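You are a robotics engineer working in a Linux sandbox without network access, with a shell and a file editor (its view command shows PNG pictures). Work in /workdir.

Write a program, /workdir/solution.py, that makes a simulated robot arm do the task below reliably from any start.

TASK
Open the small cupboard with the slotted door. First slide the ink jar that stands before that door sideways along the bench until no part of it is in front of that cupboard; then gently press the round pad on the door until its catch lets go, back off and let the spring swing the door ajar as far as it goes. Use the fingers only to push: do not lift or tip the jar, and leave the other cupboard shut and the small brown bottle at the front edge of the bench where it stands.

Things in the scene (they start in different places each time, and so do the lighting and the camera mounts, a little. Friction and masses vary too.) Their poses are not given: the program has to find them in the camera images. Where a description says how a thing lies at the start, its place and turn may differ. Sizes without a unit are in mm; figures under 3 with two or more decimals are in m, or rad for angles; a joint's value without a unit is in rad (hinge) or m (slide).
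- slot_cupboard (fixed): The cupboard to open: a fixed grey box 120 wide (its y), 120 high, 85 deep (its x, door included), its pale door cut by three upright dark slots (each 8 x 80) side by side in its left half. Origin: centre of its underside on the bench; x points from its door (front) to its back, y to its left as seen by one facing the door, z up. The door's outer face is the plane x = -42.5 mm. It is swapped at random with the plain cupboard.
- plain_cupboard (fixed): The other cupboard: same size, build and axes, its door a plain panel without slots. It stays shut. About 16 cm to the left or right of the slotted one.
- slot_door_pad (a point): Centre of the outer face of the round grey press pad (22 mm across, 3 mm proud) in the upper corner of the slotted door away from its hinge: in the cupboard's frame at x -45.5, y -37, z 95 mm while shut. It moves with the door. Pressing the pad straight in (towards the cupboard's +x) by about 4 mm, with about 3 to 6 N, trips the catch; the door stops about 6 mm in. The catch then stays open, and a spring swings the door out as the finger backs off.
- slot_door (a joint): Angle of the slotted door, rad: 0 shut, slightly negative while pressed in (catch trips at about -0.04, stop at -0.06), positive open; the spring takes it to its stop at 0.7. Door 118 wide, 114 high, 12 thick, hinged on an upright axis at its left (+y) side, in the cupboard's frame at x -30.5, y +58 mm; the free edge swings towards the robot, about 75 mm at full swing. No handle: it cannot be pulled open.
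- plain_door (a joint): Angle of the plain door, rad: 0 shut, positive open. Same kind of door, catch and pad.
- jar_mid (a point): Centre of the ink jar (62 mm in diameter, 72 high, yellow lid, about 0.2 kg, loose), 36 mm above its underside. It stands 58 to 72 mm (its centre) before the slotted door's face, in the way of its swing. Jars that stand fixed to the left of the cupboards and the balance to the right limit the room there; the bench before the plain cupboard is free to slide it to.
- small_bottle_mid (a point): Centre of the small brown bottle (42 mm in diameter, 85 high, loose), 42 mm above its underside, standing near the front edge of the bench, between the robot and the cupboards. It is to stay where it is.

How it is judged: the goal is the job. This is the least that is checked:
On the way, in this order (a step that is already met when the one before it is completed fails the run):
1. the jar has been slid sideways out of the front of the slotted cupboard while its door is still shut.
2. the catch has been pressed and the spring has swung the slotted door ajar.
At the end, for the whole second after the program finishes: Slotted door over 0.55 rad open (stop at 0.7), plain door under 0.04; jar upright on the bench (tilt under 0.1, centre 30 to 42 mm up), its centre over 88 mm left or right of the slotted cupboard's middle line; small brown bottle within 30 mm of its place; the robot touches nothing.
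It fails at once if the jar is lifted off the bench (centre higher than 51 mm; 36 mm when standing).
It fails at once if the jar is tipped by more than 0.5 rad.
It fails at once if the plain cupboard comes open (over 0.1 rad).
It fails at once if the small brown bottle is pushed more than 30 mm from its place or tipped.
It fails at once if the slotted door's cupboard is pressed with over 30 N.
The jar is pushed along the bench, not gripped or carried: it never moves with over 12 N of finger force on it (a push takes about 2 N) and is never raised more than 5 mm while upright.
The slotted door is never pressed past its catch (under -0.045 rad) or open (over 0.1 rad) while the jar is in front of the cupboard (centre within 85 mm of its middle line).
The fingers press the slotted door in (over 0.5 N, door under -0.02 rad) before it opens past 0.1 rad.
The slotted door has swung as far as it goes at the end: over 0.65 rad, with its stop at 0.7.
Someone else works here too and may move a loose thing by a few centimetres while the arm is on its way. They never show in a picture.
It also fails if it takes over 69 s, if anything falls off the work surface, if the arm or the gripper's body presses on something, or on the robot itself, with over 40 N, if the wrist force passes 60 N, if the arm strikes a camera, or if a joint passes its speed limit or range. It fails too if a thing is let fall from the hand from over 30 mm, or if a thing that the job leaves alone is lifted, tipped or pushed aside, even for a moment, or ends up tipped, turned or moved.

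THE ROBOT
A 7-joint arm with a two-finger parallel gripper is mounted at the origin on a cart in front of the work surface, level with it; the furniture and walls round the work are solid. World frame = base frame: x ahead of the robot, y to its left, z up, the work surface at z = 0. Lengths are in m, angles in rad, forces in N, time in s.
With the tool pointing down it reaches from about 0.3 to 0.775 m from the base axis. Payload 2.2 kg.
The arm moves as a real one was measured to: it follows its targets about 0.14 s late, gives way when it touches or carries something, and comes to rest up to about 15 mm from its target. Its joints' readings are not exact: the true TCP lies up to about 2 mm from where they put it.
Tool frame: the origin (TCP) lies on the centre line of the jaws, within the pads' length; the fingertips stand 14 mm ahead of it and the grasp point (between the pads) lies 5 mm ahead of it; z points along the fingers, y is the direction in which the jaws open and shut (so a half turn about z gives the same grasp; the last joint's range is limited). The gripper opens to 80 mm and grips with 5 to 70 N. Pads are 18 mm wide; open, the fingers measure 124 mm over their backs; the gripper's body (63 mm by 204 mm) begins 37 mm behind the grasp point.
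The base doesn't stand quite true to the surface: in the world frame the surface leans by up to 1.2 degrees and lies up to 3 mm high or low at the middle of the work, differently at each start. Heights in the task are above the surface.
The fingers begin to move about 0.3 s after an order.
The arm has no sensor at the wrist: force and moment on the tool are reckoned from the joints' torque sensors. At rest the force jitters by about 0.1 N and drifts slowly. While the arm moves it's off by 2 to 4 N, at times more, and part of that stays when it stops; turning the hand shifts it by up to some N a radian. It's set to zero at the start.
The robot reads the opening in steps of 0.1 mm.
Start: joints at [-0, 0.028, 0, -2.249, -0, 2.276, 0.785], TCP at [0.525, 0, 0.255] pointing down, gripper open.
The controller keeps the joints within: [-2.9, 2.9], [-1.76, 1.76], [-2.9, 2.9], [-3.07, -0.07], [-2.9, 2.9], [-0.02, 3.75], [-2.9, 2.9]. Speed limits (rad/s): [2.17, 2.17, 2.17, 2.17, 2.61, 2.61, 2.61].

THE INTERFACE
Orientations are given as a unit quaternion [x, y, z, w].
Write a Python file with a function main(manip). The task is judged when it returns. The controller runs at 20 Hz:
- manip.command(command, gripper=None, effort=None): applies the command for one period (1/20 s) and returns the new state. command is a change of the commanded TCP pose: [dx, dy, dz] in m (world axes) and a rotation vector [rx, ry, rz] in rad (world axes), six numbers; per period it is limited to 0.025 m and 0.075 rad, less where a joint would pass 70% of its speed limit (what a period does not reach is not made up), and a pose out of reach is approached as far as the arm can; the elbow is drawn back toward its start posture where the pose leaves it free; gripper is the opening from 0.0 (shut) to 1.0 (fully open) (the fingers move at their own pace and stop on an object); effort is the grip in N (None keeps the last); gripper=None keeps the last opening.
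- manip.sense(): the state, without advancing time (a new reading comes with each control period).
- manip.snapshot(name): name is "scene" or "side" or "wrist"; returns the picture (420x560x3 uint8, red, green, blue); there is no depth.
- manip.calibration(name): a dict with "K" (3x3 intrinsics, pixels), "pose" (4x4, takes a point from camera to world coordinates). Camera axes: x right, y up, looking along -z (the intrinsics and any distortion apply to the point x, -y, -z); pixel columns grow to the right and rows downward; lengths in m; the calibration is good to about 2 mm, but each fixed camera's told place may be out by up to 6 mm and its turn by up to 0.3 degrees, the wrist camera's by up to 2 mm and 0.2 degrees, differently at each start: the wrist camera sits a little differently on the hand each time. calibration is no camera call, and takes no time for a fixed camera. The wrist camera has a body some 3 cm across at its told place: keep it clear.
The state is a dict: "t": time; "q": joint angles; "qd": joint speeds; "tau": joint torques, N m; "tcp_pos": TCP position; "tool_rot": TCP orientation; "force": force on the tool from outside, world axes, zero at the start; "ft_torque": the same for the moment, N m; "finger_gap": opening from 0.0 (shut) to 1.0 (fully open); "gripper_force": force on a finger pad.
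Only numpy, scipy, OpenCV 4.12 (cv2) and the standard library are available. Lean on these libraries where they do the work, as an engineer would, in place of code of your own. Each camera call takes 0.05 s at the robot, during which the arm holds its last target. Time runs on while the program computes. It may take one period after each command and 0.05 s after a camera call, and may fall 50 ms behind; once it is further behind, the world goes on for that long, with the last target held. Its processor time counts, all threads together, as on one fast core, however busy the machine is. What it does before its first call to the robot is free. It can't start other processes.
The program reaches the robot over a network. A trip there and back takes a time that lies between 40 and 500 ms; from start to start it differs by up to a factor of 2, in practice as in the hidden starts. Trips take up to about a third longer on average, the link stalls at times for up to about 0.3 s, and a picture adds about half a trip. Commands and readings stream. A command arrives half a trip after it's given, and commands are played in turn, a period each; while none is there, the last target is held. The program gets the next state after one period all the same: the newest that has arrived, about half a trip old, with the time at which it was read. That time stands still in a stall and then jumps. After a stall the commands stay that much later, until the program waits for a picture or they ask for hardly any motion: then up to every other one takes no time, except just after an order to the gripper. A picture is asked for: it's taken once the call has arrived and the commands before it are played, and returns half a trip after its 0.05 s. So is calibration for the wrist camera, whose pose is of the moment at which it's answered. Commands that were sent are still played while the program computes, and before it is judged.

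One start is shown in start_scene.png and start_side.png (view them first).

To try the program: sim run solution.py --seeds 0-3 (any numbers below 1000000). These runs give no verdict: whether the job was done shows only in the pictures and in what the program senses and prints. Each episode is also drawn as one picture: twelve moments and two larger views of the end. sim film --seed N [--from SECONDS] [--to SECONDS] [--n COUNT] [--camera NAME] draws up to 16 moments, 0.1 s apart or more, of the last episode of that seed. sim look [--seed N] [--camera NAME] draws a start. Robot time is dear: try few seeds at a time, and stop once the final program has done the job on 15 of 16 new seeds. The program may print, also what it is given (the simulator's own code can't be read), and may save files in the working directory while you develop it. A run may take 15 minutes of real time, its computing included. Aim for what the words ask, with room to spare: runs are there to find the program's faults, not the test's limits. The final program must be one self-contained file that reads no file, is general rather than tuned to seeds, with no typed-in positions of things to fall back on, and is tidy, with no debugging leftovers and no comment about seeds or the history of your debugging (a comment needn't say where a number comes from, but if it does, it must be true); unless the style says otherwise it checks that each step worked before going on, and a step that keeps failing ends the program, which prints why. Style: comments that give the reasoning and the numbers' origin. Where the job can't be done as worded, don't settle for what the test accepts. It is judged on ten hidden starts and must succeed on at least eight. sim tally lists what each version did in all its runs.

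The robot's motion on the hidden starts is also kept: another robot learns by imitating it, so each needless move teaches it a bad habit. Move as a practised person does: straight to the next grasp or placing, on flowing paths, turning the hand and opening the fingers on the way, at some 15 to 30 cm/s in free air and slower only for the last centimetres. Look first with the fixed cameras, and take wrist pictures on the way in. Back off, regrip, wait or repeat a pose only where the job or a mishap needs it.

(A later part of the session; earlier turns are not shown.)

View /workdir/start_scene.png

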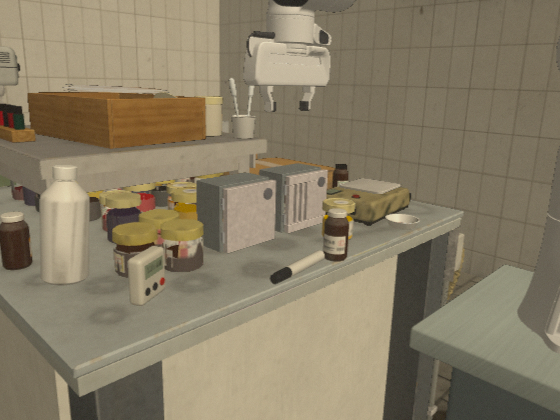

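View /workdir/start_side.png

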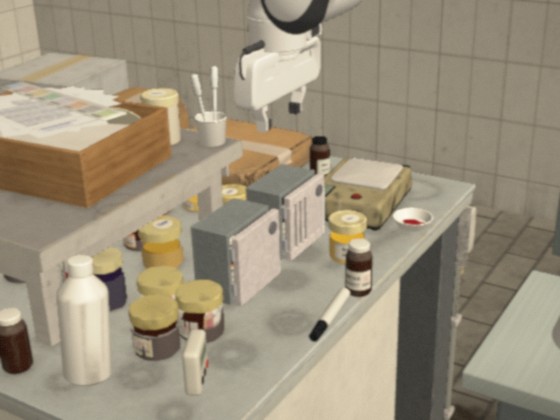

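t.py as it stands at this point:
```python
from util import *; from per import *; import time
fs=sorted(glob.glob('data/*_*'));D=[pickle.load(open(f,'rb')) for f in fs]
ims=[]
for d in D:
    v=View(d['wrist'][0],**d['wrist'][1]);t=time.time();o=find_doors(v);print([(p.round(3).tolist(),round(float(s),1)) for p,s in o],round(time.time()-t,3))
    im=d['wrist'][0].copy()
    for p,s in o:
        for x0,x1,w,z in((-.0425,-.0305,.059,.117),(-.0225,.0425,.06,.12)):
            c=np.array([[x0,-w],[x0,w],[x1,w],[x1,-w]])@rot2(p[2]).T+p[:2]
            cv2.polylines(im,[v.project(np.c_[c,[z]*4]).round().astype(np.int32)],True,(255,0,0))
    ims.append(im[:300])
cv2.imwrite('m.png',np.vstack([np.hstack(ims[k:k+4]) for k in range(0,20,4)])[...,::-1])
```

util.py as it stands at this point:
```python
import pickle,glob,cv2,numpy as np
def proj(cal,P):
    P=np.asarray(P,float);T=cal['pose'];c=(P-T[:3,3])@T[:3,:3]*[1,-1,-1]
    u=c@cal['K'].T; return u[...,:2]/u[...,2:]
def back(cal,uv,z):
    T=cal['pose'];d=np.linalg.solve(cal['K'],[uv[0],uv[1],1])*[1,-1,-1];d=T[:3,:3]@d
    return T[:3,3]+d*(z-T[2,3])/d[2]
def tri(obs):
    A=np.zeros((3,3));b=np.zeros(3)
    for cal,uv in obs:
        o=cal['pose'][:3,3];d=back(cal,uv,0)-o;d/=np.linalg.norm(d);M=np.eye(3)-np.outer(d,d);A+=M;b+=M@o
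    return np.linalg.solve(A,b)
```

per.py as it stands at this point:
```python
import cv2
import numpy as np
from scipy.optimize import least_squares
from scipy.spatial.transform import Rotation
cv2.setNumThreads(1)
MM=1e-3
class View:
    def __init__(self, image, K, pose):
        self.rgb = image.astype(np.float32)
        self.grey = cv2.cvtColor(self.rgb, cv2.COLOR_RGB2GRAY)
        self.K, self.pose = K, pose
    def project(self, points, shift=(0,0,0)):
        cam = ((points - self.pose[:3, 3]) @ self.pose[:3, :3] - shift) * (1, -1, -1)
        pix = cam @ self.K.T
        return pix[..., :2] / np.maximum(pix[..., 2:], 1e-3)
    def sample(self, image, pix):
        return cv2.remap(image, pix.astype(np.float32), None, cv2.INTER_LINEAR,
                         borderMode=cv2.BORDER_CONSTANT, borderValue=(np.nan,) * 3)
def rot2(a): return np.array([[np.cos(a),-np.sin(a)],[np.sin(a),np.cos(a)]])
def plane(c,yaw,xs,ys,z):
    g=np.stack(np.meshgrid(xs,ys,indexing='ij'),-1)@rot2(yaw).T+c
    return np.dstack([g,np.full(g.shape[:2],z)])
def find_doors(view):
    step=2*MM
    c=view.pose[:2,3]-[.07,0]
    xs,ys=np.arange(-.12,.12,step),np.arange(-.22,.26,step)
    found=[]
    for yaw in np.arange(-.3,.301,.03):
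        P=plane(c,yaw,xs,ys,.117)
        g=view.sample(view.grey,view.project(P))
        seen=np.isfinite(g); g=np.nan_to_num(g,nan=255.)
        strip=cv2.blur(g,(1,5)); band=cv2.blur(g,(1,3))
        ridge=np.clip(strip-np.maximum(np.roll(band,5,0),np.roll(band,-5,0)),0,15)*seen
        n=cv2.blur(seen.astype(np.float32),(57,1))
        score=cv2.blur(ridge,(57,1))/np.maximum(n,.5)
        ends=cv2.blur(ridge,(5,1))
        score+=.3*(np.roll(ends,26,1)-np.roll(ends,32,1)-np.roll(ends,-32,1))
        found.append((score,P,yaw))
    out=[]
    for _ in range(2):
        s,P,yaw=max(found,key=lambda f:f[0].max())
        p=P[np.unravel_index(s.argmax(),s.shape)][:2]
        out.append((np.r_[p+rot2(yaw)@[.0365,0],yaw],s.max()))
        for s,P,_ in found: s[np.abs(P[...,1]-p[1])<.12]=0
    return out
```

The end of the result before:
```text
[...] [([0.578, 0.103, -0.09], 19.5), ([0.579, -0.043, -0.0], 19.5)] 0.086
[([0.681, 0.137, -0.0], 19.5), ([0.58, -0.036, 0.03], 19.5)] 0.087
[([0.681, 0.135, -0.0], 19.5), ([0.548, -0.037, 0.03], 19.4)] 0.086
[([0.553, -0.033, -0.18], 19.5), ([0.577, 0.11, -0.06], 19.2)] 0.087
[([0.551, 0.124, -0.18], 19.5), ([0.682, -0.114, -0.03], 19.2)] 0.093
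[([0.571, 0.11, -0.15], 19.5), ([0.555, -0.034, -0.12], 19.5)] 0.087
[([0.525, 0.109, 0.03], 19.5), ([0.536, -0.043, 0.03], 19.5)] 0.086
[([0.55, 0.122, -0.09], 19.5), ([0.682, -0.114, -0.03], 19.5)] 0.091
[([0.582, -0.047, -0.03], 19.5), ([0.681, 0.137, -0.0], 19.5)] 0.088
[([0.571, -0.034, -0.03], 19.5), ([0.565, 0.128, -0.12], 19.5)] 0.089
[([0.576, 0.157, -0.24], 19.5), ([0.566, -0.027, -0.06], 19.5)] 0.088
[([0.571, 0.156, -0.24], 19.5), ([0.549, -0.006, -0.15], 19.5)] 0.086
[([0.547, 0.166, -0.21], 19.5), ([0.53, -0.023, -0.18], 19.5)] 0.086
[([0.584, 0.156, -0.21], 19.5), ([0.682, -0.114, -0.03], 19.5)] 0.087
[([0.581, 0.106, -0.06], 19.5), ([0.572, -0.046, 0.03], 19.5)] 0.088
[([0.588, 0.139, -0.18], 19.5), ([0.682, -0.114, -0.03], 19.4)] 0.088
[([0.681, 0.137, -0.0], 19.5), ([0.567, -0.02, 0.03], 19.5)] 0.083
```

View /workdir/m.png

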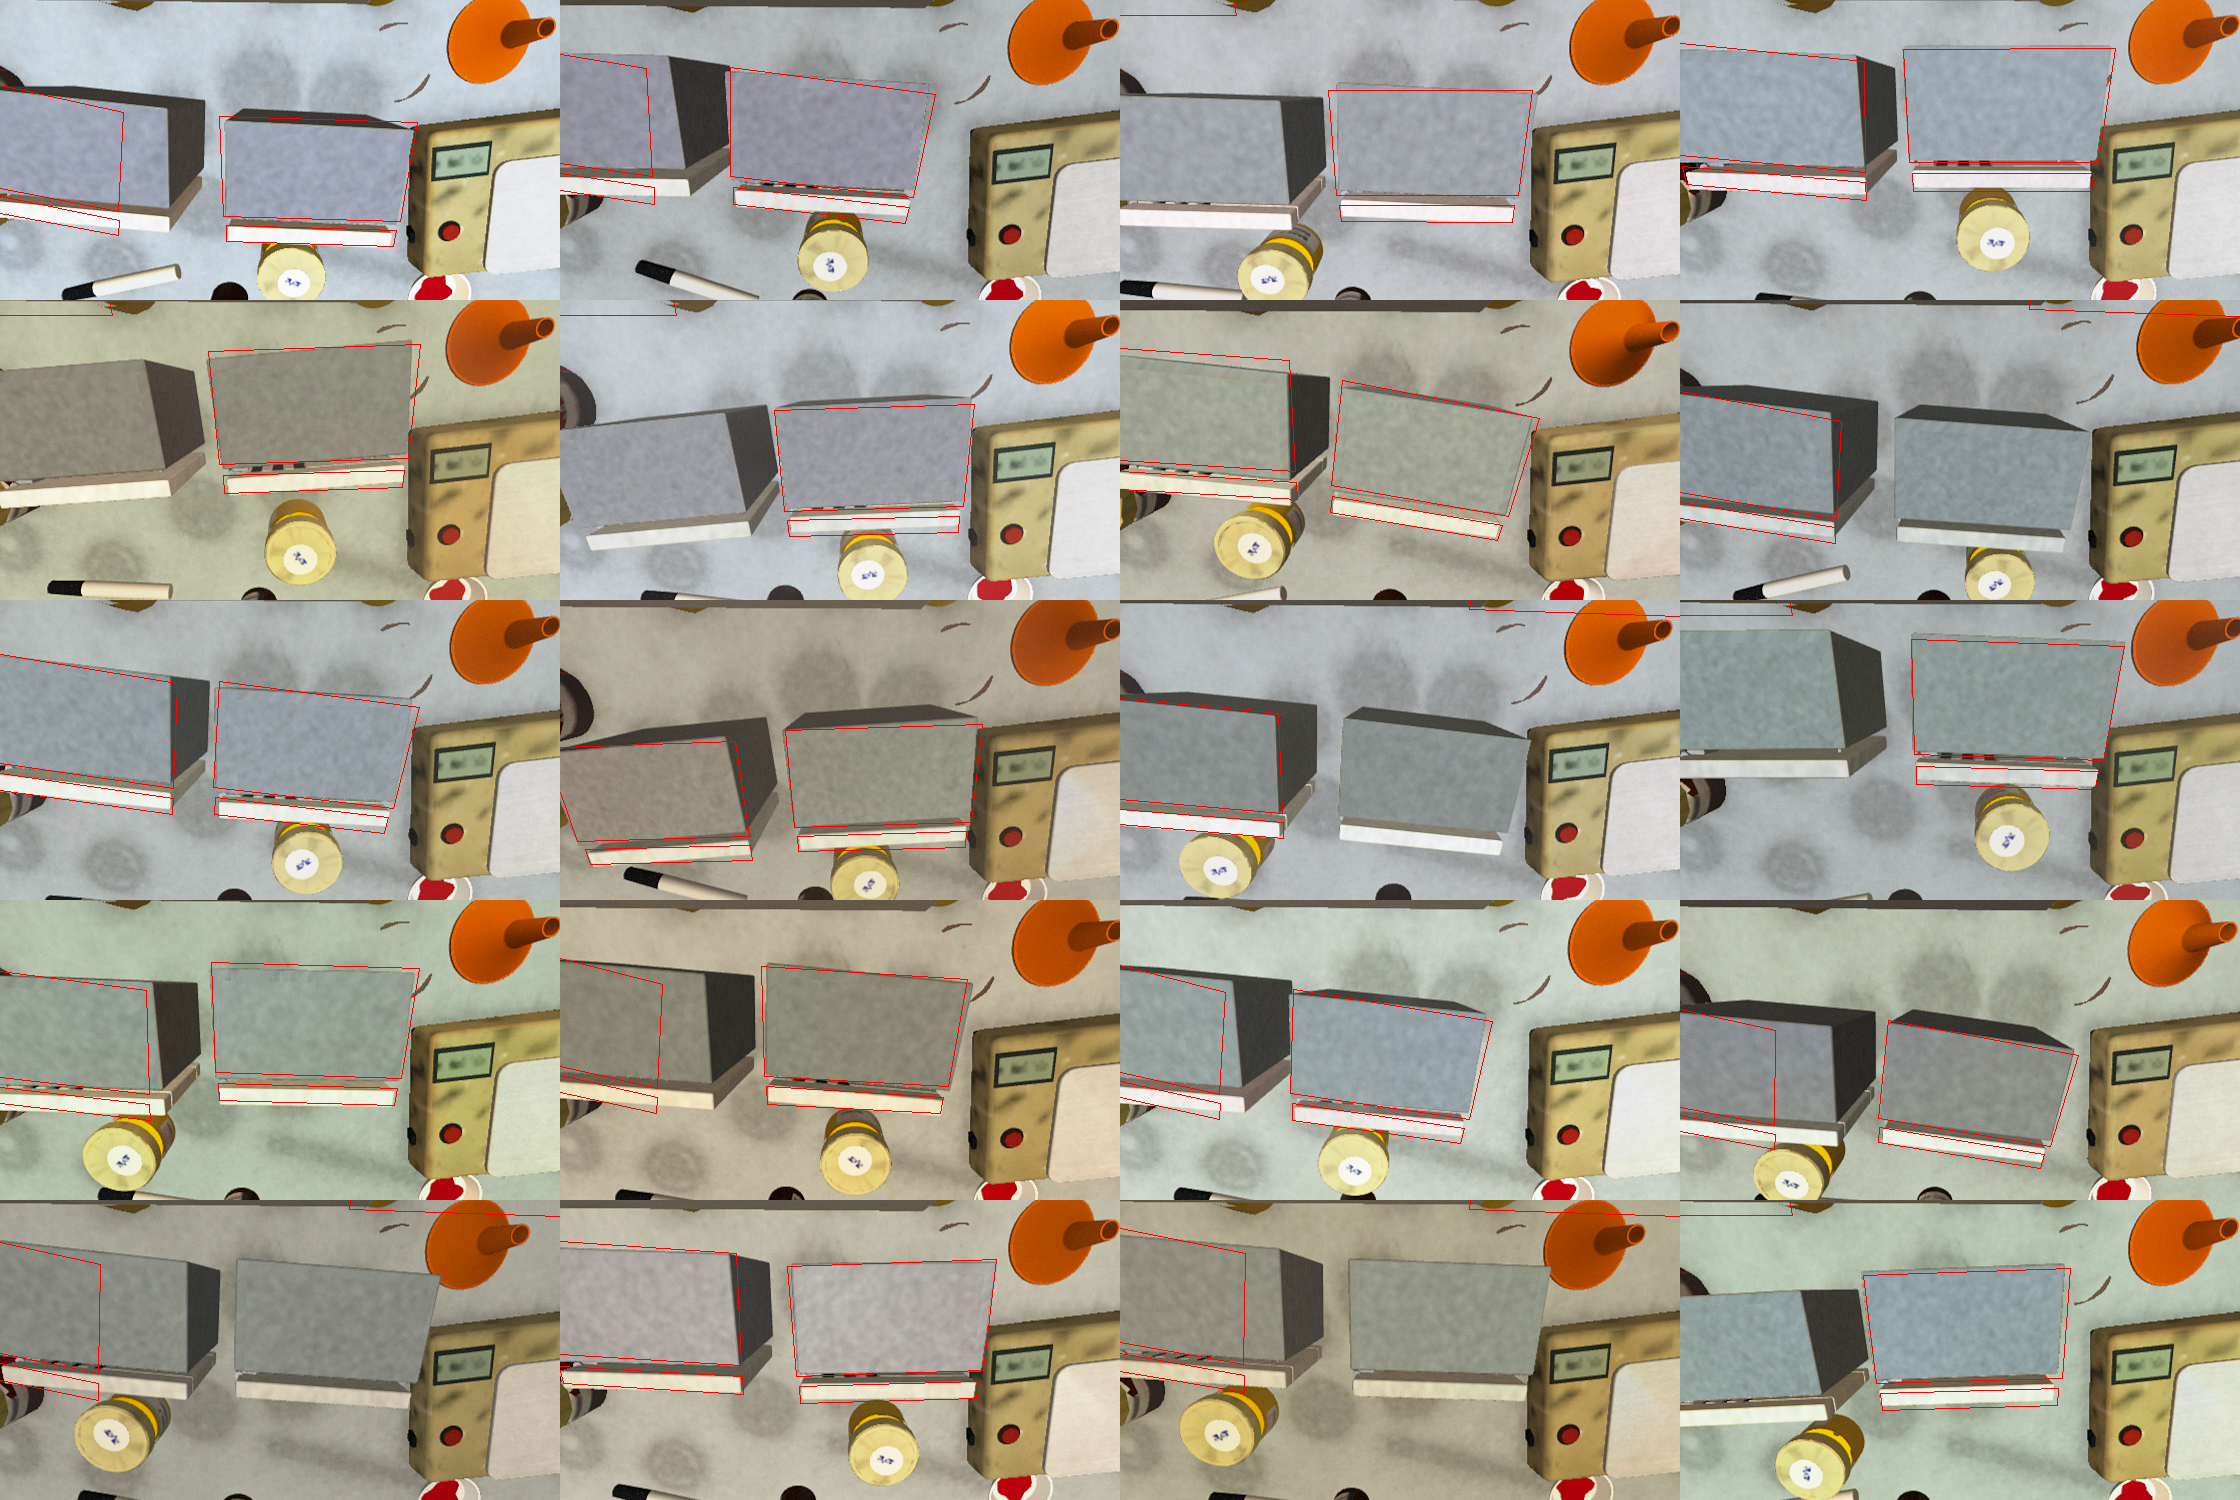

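```bash
cd /workdir; python3 - <<'E'
s=open('per.py').read()
s=s[:s.index('def find_doors')]+'''
def find_doors(view):
    step=2*MM
    c=view.pose[:2,3]-[.06,0]
    xs,ys=np.arange(-.13,.13,step),np.arange(-.22,.26,step)
    found=[]
    def at(img,x,y,lx,ly):
        size=(max(1,round(ly/step))|1,max(1,round(lx/step))|1)
        return np.roll(cv2.blur(img,size),(-round(x/step),-round(y/step)),(0,1))
    for yaw in np.arange(-.3,.301,.025):
        P=plane(c,yaw,xs,ys,.118)
        g=cv2.GaussianBlur(view.sample(view.grey,view.project(P)),(3,3),0)
        gx,gy=(np.tanh(np.nan_to_num(d)/10) for d in np.gradient(g))
        score=(2*at(gx,-.042,0,0,.11)-2*at(gx,-.030,0,0,.11)
               +.5*at(gy,-.036,-.058,.008,0)-.5*at(gy,-.036,.058,.008,0)
               +at(abs(gx),.042,0,0,.11)+at(abs(gy),.01,-.06,.06,0)+at(abs(gy),.01,.06,.06,0))
        found.append((score,P,yaw))
    out=[]
    for _ in range(2):
        s,P,yaw=max(found,key=lambda f:f[0].max())
        p=P[np.unravel_index(s.argmax(),s.shape)][:2]
        out.append((np.r_[p,yaw],s.max()))
        for s,P,_ in found: s[np.abs(P[...,1]-p[1])<.12]=0
    out.append((out[0][0],max(f[0].max() for f in found)))
    return out
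'''
open('per.py','w').write(s)
E
python3 t.py
```

View /workdir/m.png

```text
[([0.54, -0.037, -0.05], 7.4), ([0.555, 0.116, -0.075], 6.1), ([0.54, -0.037, -0.05], 3.4)] 0.161
[([0.564, -0.005, -0.075], 6.7), ([0.575, 0.115, -0.05], 4.8), ([0.564, -0.005, -0.075], 3.1)] 0.14
[([0.558, -0.036, -0.05], 6.3), ([0.553, 0.117, 0.0], 6.2), ([0.558, -0.036, -0.05], 2.9)] 0.164
[([0.581, -0.043, 0.0], 6.7), ([0.578, 0.104, -0.025], 6.5), ([0.581, -0.043, 0.0], 3.2)] 0.16
[([0.58, -0.035, 0.075], 7.6), ([0.57, 0.119, 0.075], 6.0), ([0.58, -0.035, 0.075], 3.0)] 0.16
[([0.55, -0.037, 0.075], 6.7), ([0.541, 0.109, 0.125], 6.6), ([0.55, -0.037, 0.075], 3.2)] 0.165
[([0.555, -0.029, -0.15], 6.6), ([0.574, 0.113, -0.075], 5.9), ([0.555, -0.029, -0.15], 3.1)] 0.159
[([0.537, -0.033, -0.075], 6.6), ([0.553, 0.127, -0.125], 5.6), ([0.537, -0.033, -0.075], 3.1)] 0.147
[([0.558, -0.032, -0.05], 6.4), ([0.574, 0.112, -0.1], 6.0), ([0.558, -0.032, -0.05], 3.2)] 0.158
[([0.538, -0.044, 0.075], 7.3), ([0.526, 0.112, 0.1], 7.0), ([0.538, -0.044, 0.075], 2.9)] 0.137
[([0.536, -0.035, -0.125], 7.3), ([0.549, 0.125, -0.075], 5.9), ([0.536, -0.035, -0.125], 3.2)] 0.145
[([0.585, -0.047, -0.05], 6.6), ([0.589, 0.117, 0.0], 5.5), ([0.585, -0.047, -0.05], 2.8)] 0.148
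[([0.57, -0.034, -0.025], 6.4), ([0.564, 0.12, -0.025], 5.8), ([0.57, -0.034, -0.025], 3.1)] 0.143
[([0.566, -0.029, -0.075], 6.9), ([0.571, 0.125, -0.075], 5.4), ([0.566, -0.029, -0.075], 2.9)] 0.151
[([0.55, -0.004, -0.1], 7.4), ([0.567, 0.146, -0.05], 4.6), ([0.55, -0.004, -0.1], 3.1)] 0.115
[([0.531, -0.024, -0.15], 7.4), ([0.543, 0.125, -0.075], 5.9), ([0.531, -0.024, -0.15], 3.2)] 0.126
[([0.571, -0.045, -0.075], 6.5), ([0.578, 0.1, -0.1], 6.3), ([0.571, -0.045, -0.075], 2.7)] 0.111
[([0.575, -0.047, 0.0], 6.6), ([0.58, 0.108, -0.025], 5.9), ([0.575, -0.047, 0.0], 2.8)] 0.108
[([0.574, -0.042, -0.025], 7.0), ([0.585, 0.116, -0.075], 5.7), ([0.574, -0.042, -0.025], 2.9)] 0.105
[([0.571, -0.018, 0.05], 7.0), ([0.555, 0.136, 0.075], 5.4), ([0.571, -0.018, 0.05], 3.0)] 0.104
```

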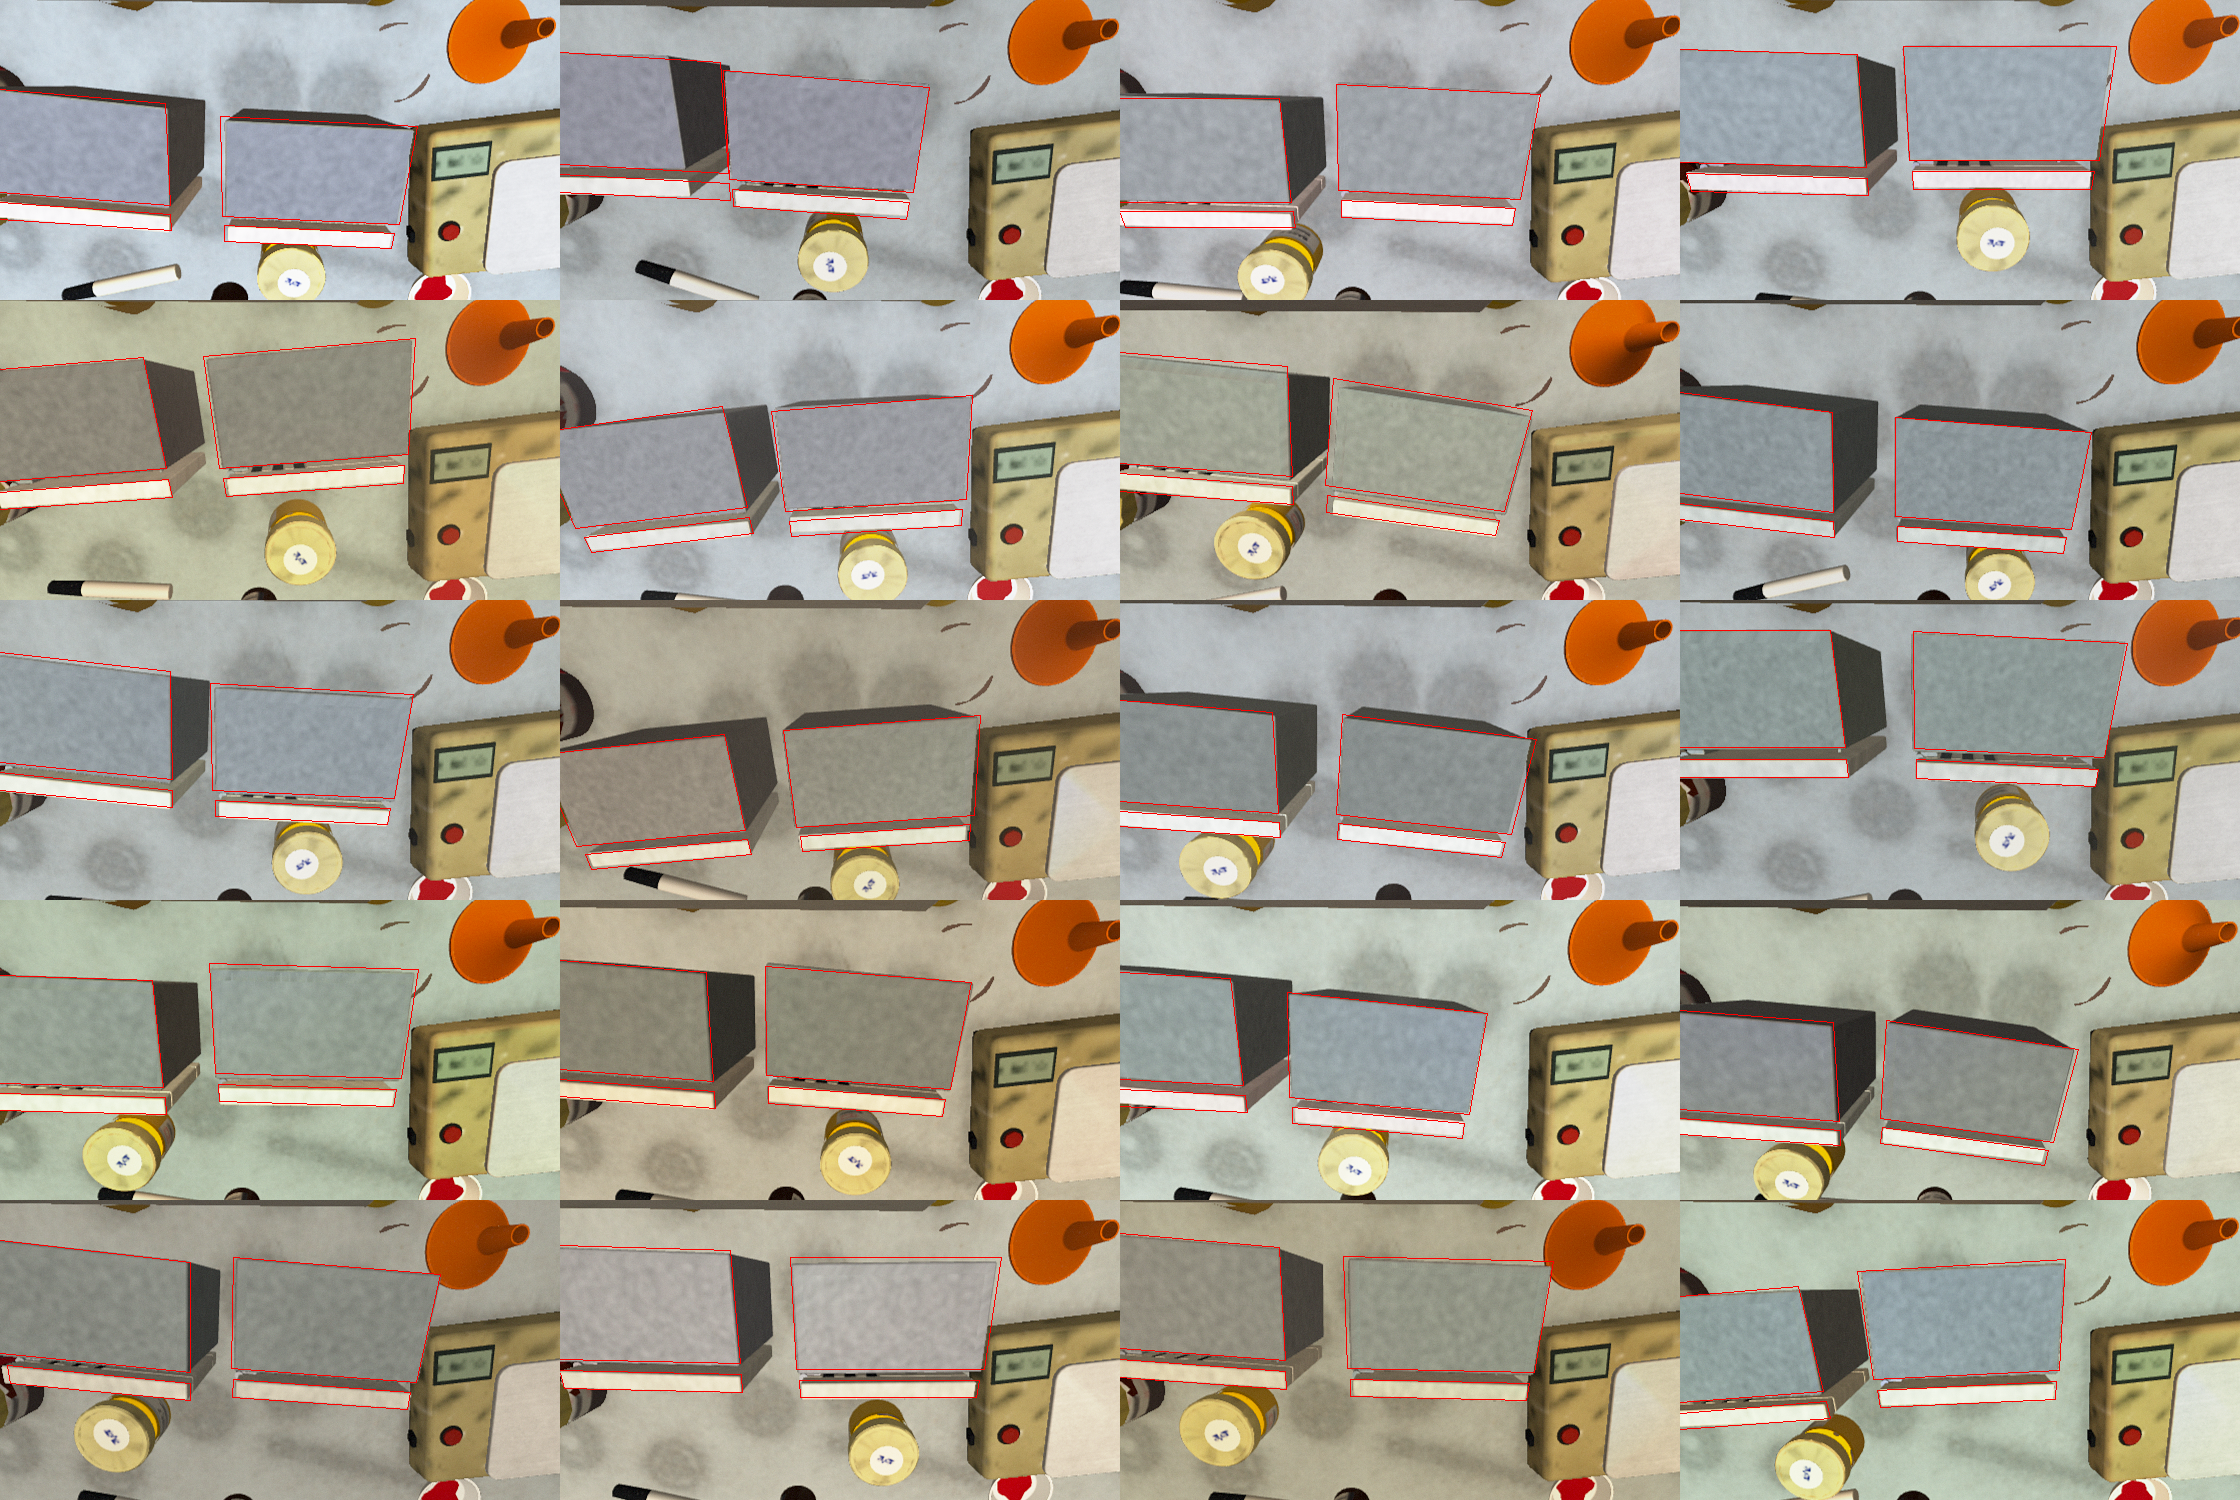

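```bash
cd /workdir; python3 - <<'E'
s=open('per.py').read()
s=s.replace("+.5*at(gy,-.036,-.058,.008,0)-.5*at(gy,-.036,.058,.008,0)","+at(gy,-.036,-.058,.008,0)-.5*at(gy,-.036,.058,.008,0)+.5*at(gx,-.042,-.046,0,.02)").replace("<.12]=0","<.13]=0")
s+='''
def line(a,b,n):
    a,b=np.array(a,float)*MM,np.array(b,float)*MM
    u=np.linspace(.08,.92,n)[:,None]
    return a+u*(b-a),np.tile((b-a)/np.linalg.norm(b-a),(n,1))
def edges(view,P,T,reach,sign=0):
    pix=view.project(P); t=view.project(P+MM*T)-pix
    n=np.c_[-t[:,1],t[:,0]]; n/=np.linalg.norm(n,axis=1,keepdims=True)+1e-9
    t=np.c_[n[:,1],-n[:,0]]
    s=np.arange(-reach-1.5,reach+1.6,.5)
    prof=sum(view.sample(view.rgb,(pix+k*t)[:,None]+s[:,None]*n[:,None]) for k in (-1,0,1))/3
    d=prof[:,4:]-prof[:,:-4]; s=s[2:-2]
    g=np.linalg.norm(d,axis=2)/np.sqrt(3)
    ok=np.isfinite(g).all(1); g=np.nan_to_num(g)
    peak=(g[:,1:-1]>=g[:,:-2])&(g[:,1:-1]>g[:,2:])
    k=(peak*np.minimum(g[:,1:-1],40)*(1-.5*np.abs(s[1:-1])/reach)).argmax(1)+1
    i=np.arange(len(P)); a,b,c=g[i,k-1],g[i,k],g[i,k+1]
    off=s[k]+.25*(a-c)/np.minimum(a-2*b+c,-1e-6)
    ok&=(b>10)&peak.any(1)
    return pix+off[:,None]*n,n,ok
'''
open('per.py','w').write(s)
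E
cat > t2.py <<'E'
from util import *; from per import *; import time
np.set_printoptions(precision=2,suppress=True,linewidth=200)
fs=sorted(glob.glob('data/e_*'));D=[pickle.load(open(f,'rb')) for f in fs]
def model(dm,front):
    w,b,dw,db,dz,bz,pz,py,pr=dm
    L=[line((-42.5,-dw,dz),(-42.5,dw,dz),24),line((db,-dw,dz),(db,dw,dz),24),line((-42.5,-dw,dz),(db,-dw,dz),4),line((-42.5,dw,dz),(db,dw,dz),4)]
    if not front: L+=[line((b,-w,120),(b,w,120),16),line((-22,-w,120),(42,-w,120),12),line((-22,w,120),(42,w,120),12)]
    else:
        a=np.linspace(0,2*np.pi,20,endpoint=False)
        L+=[line((-42.5,-dw,bz),(-42.5,dw,bz),20),line((-42.5,-dw,3),(-42.5,-dw,117),14),line((-42.5,dw,3),(-42.5,dw,117),14),
        (np.c_[0*a-45.5,py+pr*np.cos(a),pz+pr*np.sin(a)]*MM,np.c_[0*a,-np.sin(a),np.cos(a)])]
    return np.vstack([l[0] for l in L]),np.vstack([l[1] for l in L])
ims=[]
for free in (0,1):
 for d in D:
    V=[View(p[0],**p[1]) for p in [d['wrist']]+d['pics'][1:]]
    o=find_doors(V[0]); dm0=np.array([59.5,42,58.5,-30.5,117,3,95,-37,11])
    x=np.r_[o[0][0],o[1][0],np.zeros(6),dm0*MM]
    def W(x,c,P,vec=False):
        Rm=(Rotation.from_rotvec([x[7],x[8],0])*Rotation.from_rotvec([0,0,x[3*c+2]])).as_matrix()
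        z=x[6]+x[7]*(x[3*c+1]-.04)-x[8]*(x[3*c]-.5)
        return P@Rm.T+(0 if vec else np.r_[x[3*c:3*c+2],z])
    for reach in (6,5,3,2):
        obs=[]
        for i,v in enumerate(V):
            P,T=model(x[12:]/MM,i>0)
            for c in (0,1):
                v2=View.__new__(View);v2.__dict__=dict(v.__dict__);v2.pose=v.pose.copy();v2.pose[:3,3]+=v.pose[:3,:3]@x[9:12]
                obs.append((i,c)+edges(v2,W(x,c,P),W(x,c,T,1),reach*(2 if i and reach>4 else 1)))
        def res(x):
            M=[model(x[12:]/MM,f)[0] for f in (0,1)]
            r=[((V[i].project(W(x,c,M[i>0]),x[9:12])-m)*n).sum(1)[ok] for i,c,m,n,ok in obs]
            return np.concatenate(r+[x[6:12]/[.003,.015,.015,.001,.001,.001],(x[12:]/MM-dm0)*(.5 if free and reach<4 else 100)])
        s=least_squares(res,x,loss='cauchy',f_scale=.7,x_scale=1e-3);x=s.x
    print(x[:12]*1e3,x[12:]*1e3,np.median(abs(s.fun)))
    if not free:
      row=[]
      for i,v in enumerate(V):
        im=cv2.resize(v.rgb.astype(np.uint8),None,fx=1,fy=1)
        for c in (0,1):
            for p in v.project(W(x,c,model(x[12:]/MM,i>0)[0]),x[9:12]): cv2.circle(im,tuple(p.round().astype(int).tolist()),1,(255,0,0),-1)
        row.append(im)
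      ims.append(np.hstack(row))
cv2.imwrite('m.png',np.vstack(ims[:3])[...,::-1])
E
python3 t2.py
```

View /workdir/m.png

```text
[ 538.83  -40.23  -37.48  551.91  115.12 -106.      0.59  -26.49    1.7    -2.19   -1.4    -0.22] [ 59.5  42.   58.5 -30.5 117.    3.   95.  -37.   11. ] 0.625902658857769
[566.58  -3.86 -59.86 579.35 144.08 -21.62  -0.41  16.53 -19.96  -0.14  -0.02   0.03] [ 59.5  42.   58.5 -30.5 117.    3.   95.  -37.   11. ] 0.31038275059249354
[557.75 -34.36 -51.12 552.62 118.36 -27.38   0.88   3.8    6.28  -0.97   0.12  -0.02] [ 59.5  42.   58.5 -30.5 117.    3.   95.  -37.   11. ] 0.3779680903423155
[580.65 -41.92   0.23 577.59 105.19 -29.13  -0.59  -0.72  -0.11  -0.38  -0.72  -0.02] [ 59.5  42.   58.5 -30.5 117.    3.   95.  -37.   11. ] 0.35874266243741165
[536.34 -40.15 -40.3  549.69 116.76 -98.1   -1.88 -23.05  25.72  -1.75  -0.27  -0.04] [ 60.19  42.38  59.32 -30.65 117.74   7.89  94.88 -37.48  10.93] 0.5320378361441541
[566.74  -3.98 -61.4  579.52 144.67 -23.59  -1.48  16.5  -18.51   0.06   0.57   0.16] [ 59.91  42.77  58.96 -30.64 117.06   2.78  96.03 -37.23  10.48] 0.238473023298138
[557.85 -34.43 -51.34 552.52 118.81 -30.71   0.26   4.29   7.96  -0.77   0.58  -0.02] [ 60.01  42.61  58.95 -30.66 116.75   2.68  95.72 -36.96  10.47] 0.2597844089195652
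[580.79 -42.31   0.63 577.69 105.76 -29.6   -2.28  -2.08   3.5   -0.12   0.27   0.19] [ 60.09  42.87  59.09 -30.66 117.2    2.89  96.05 -36.82  10.5 ] 0.20799825949923811
```

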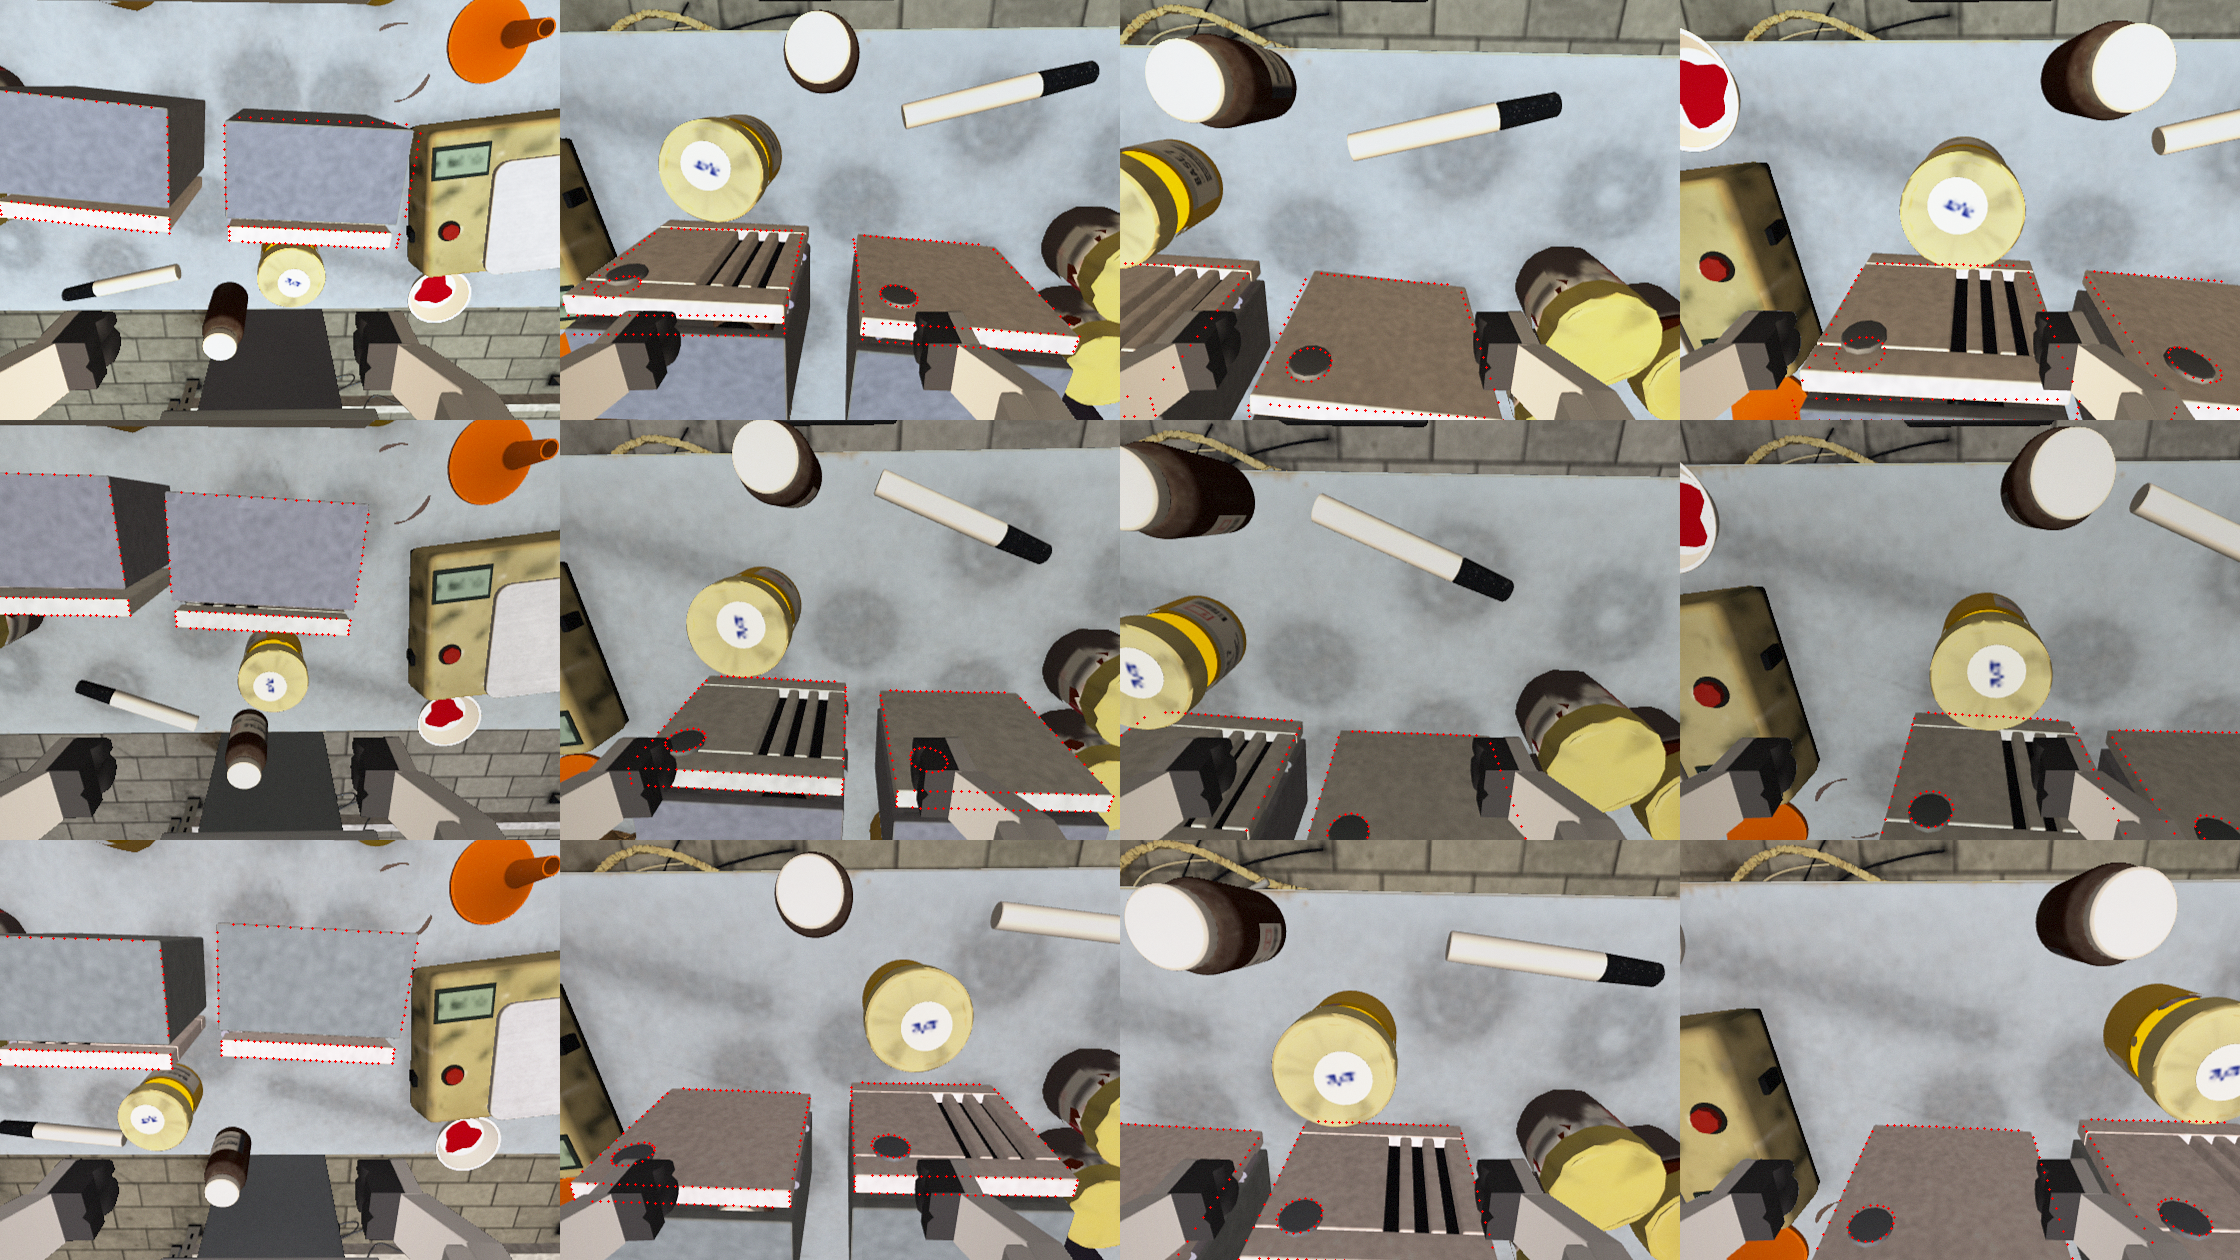

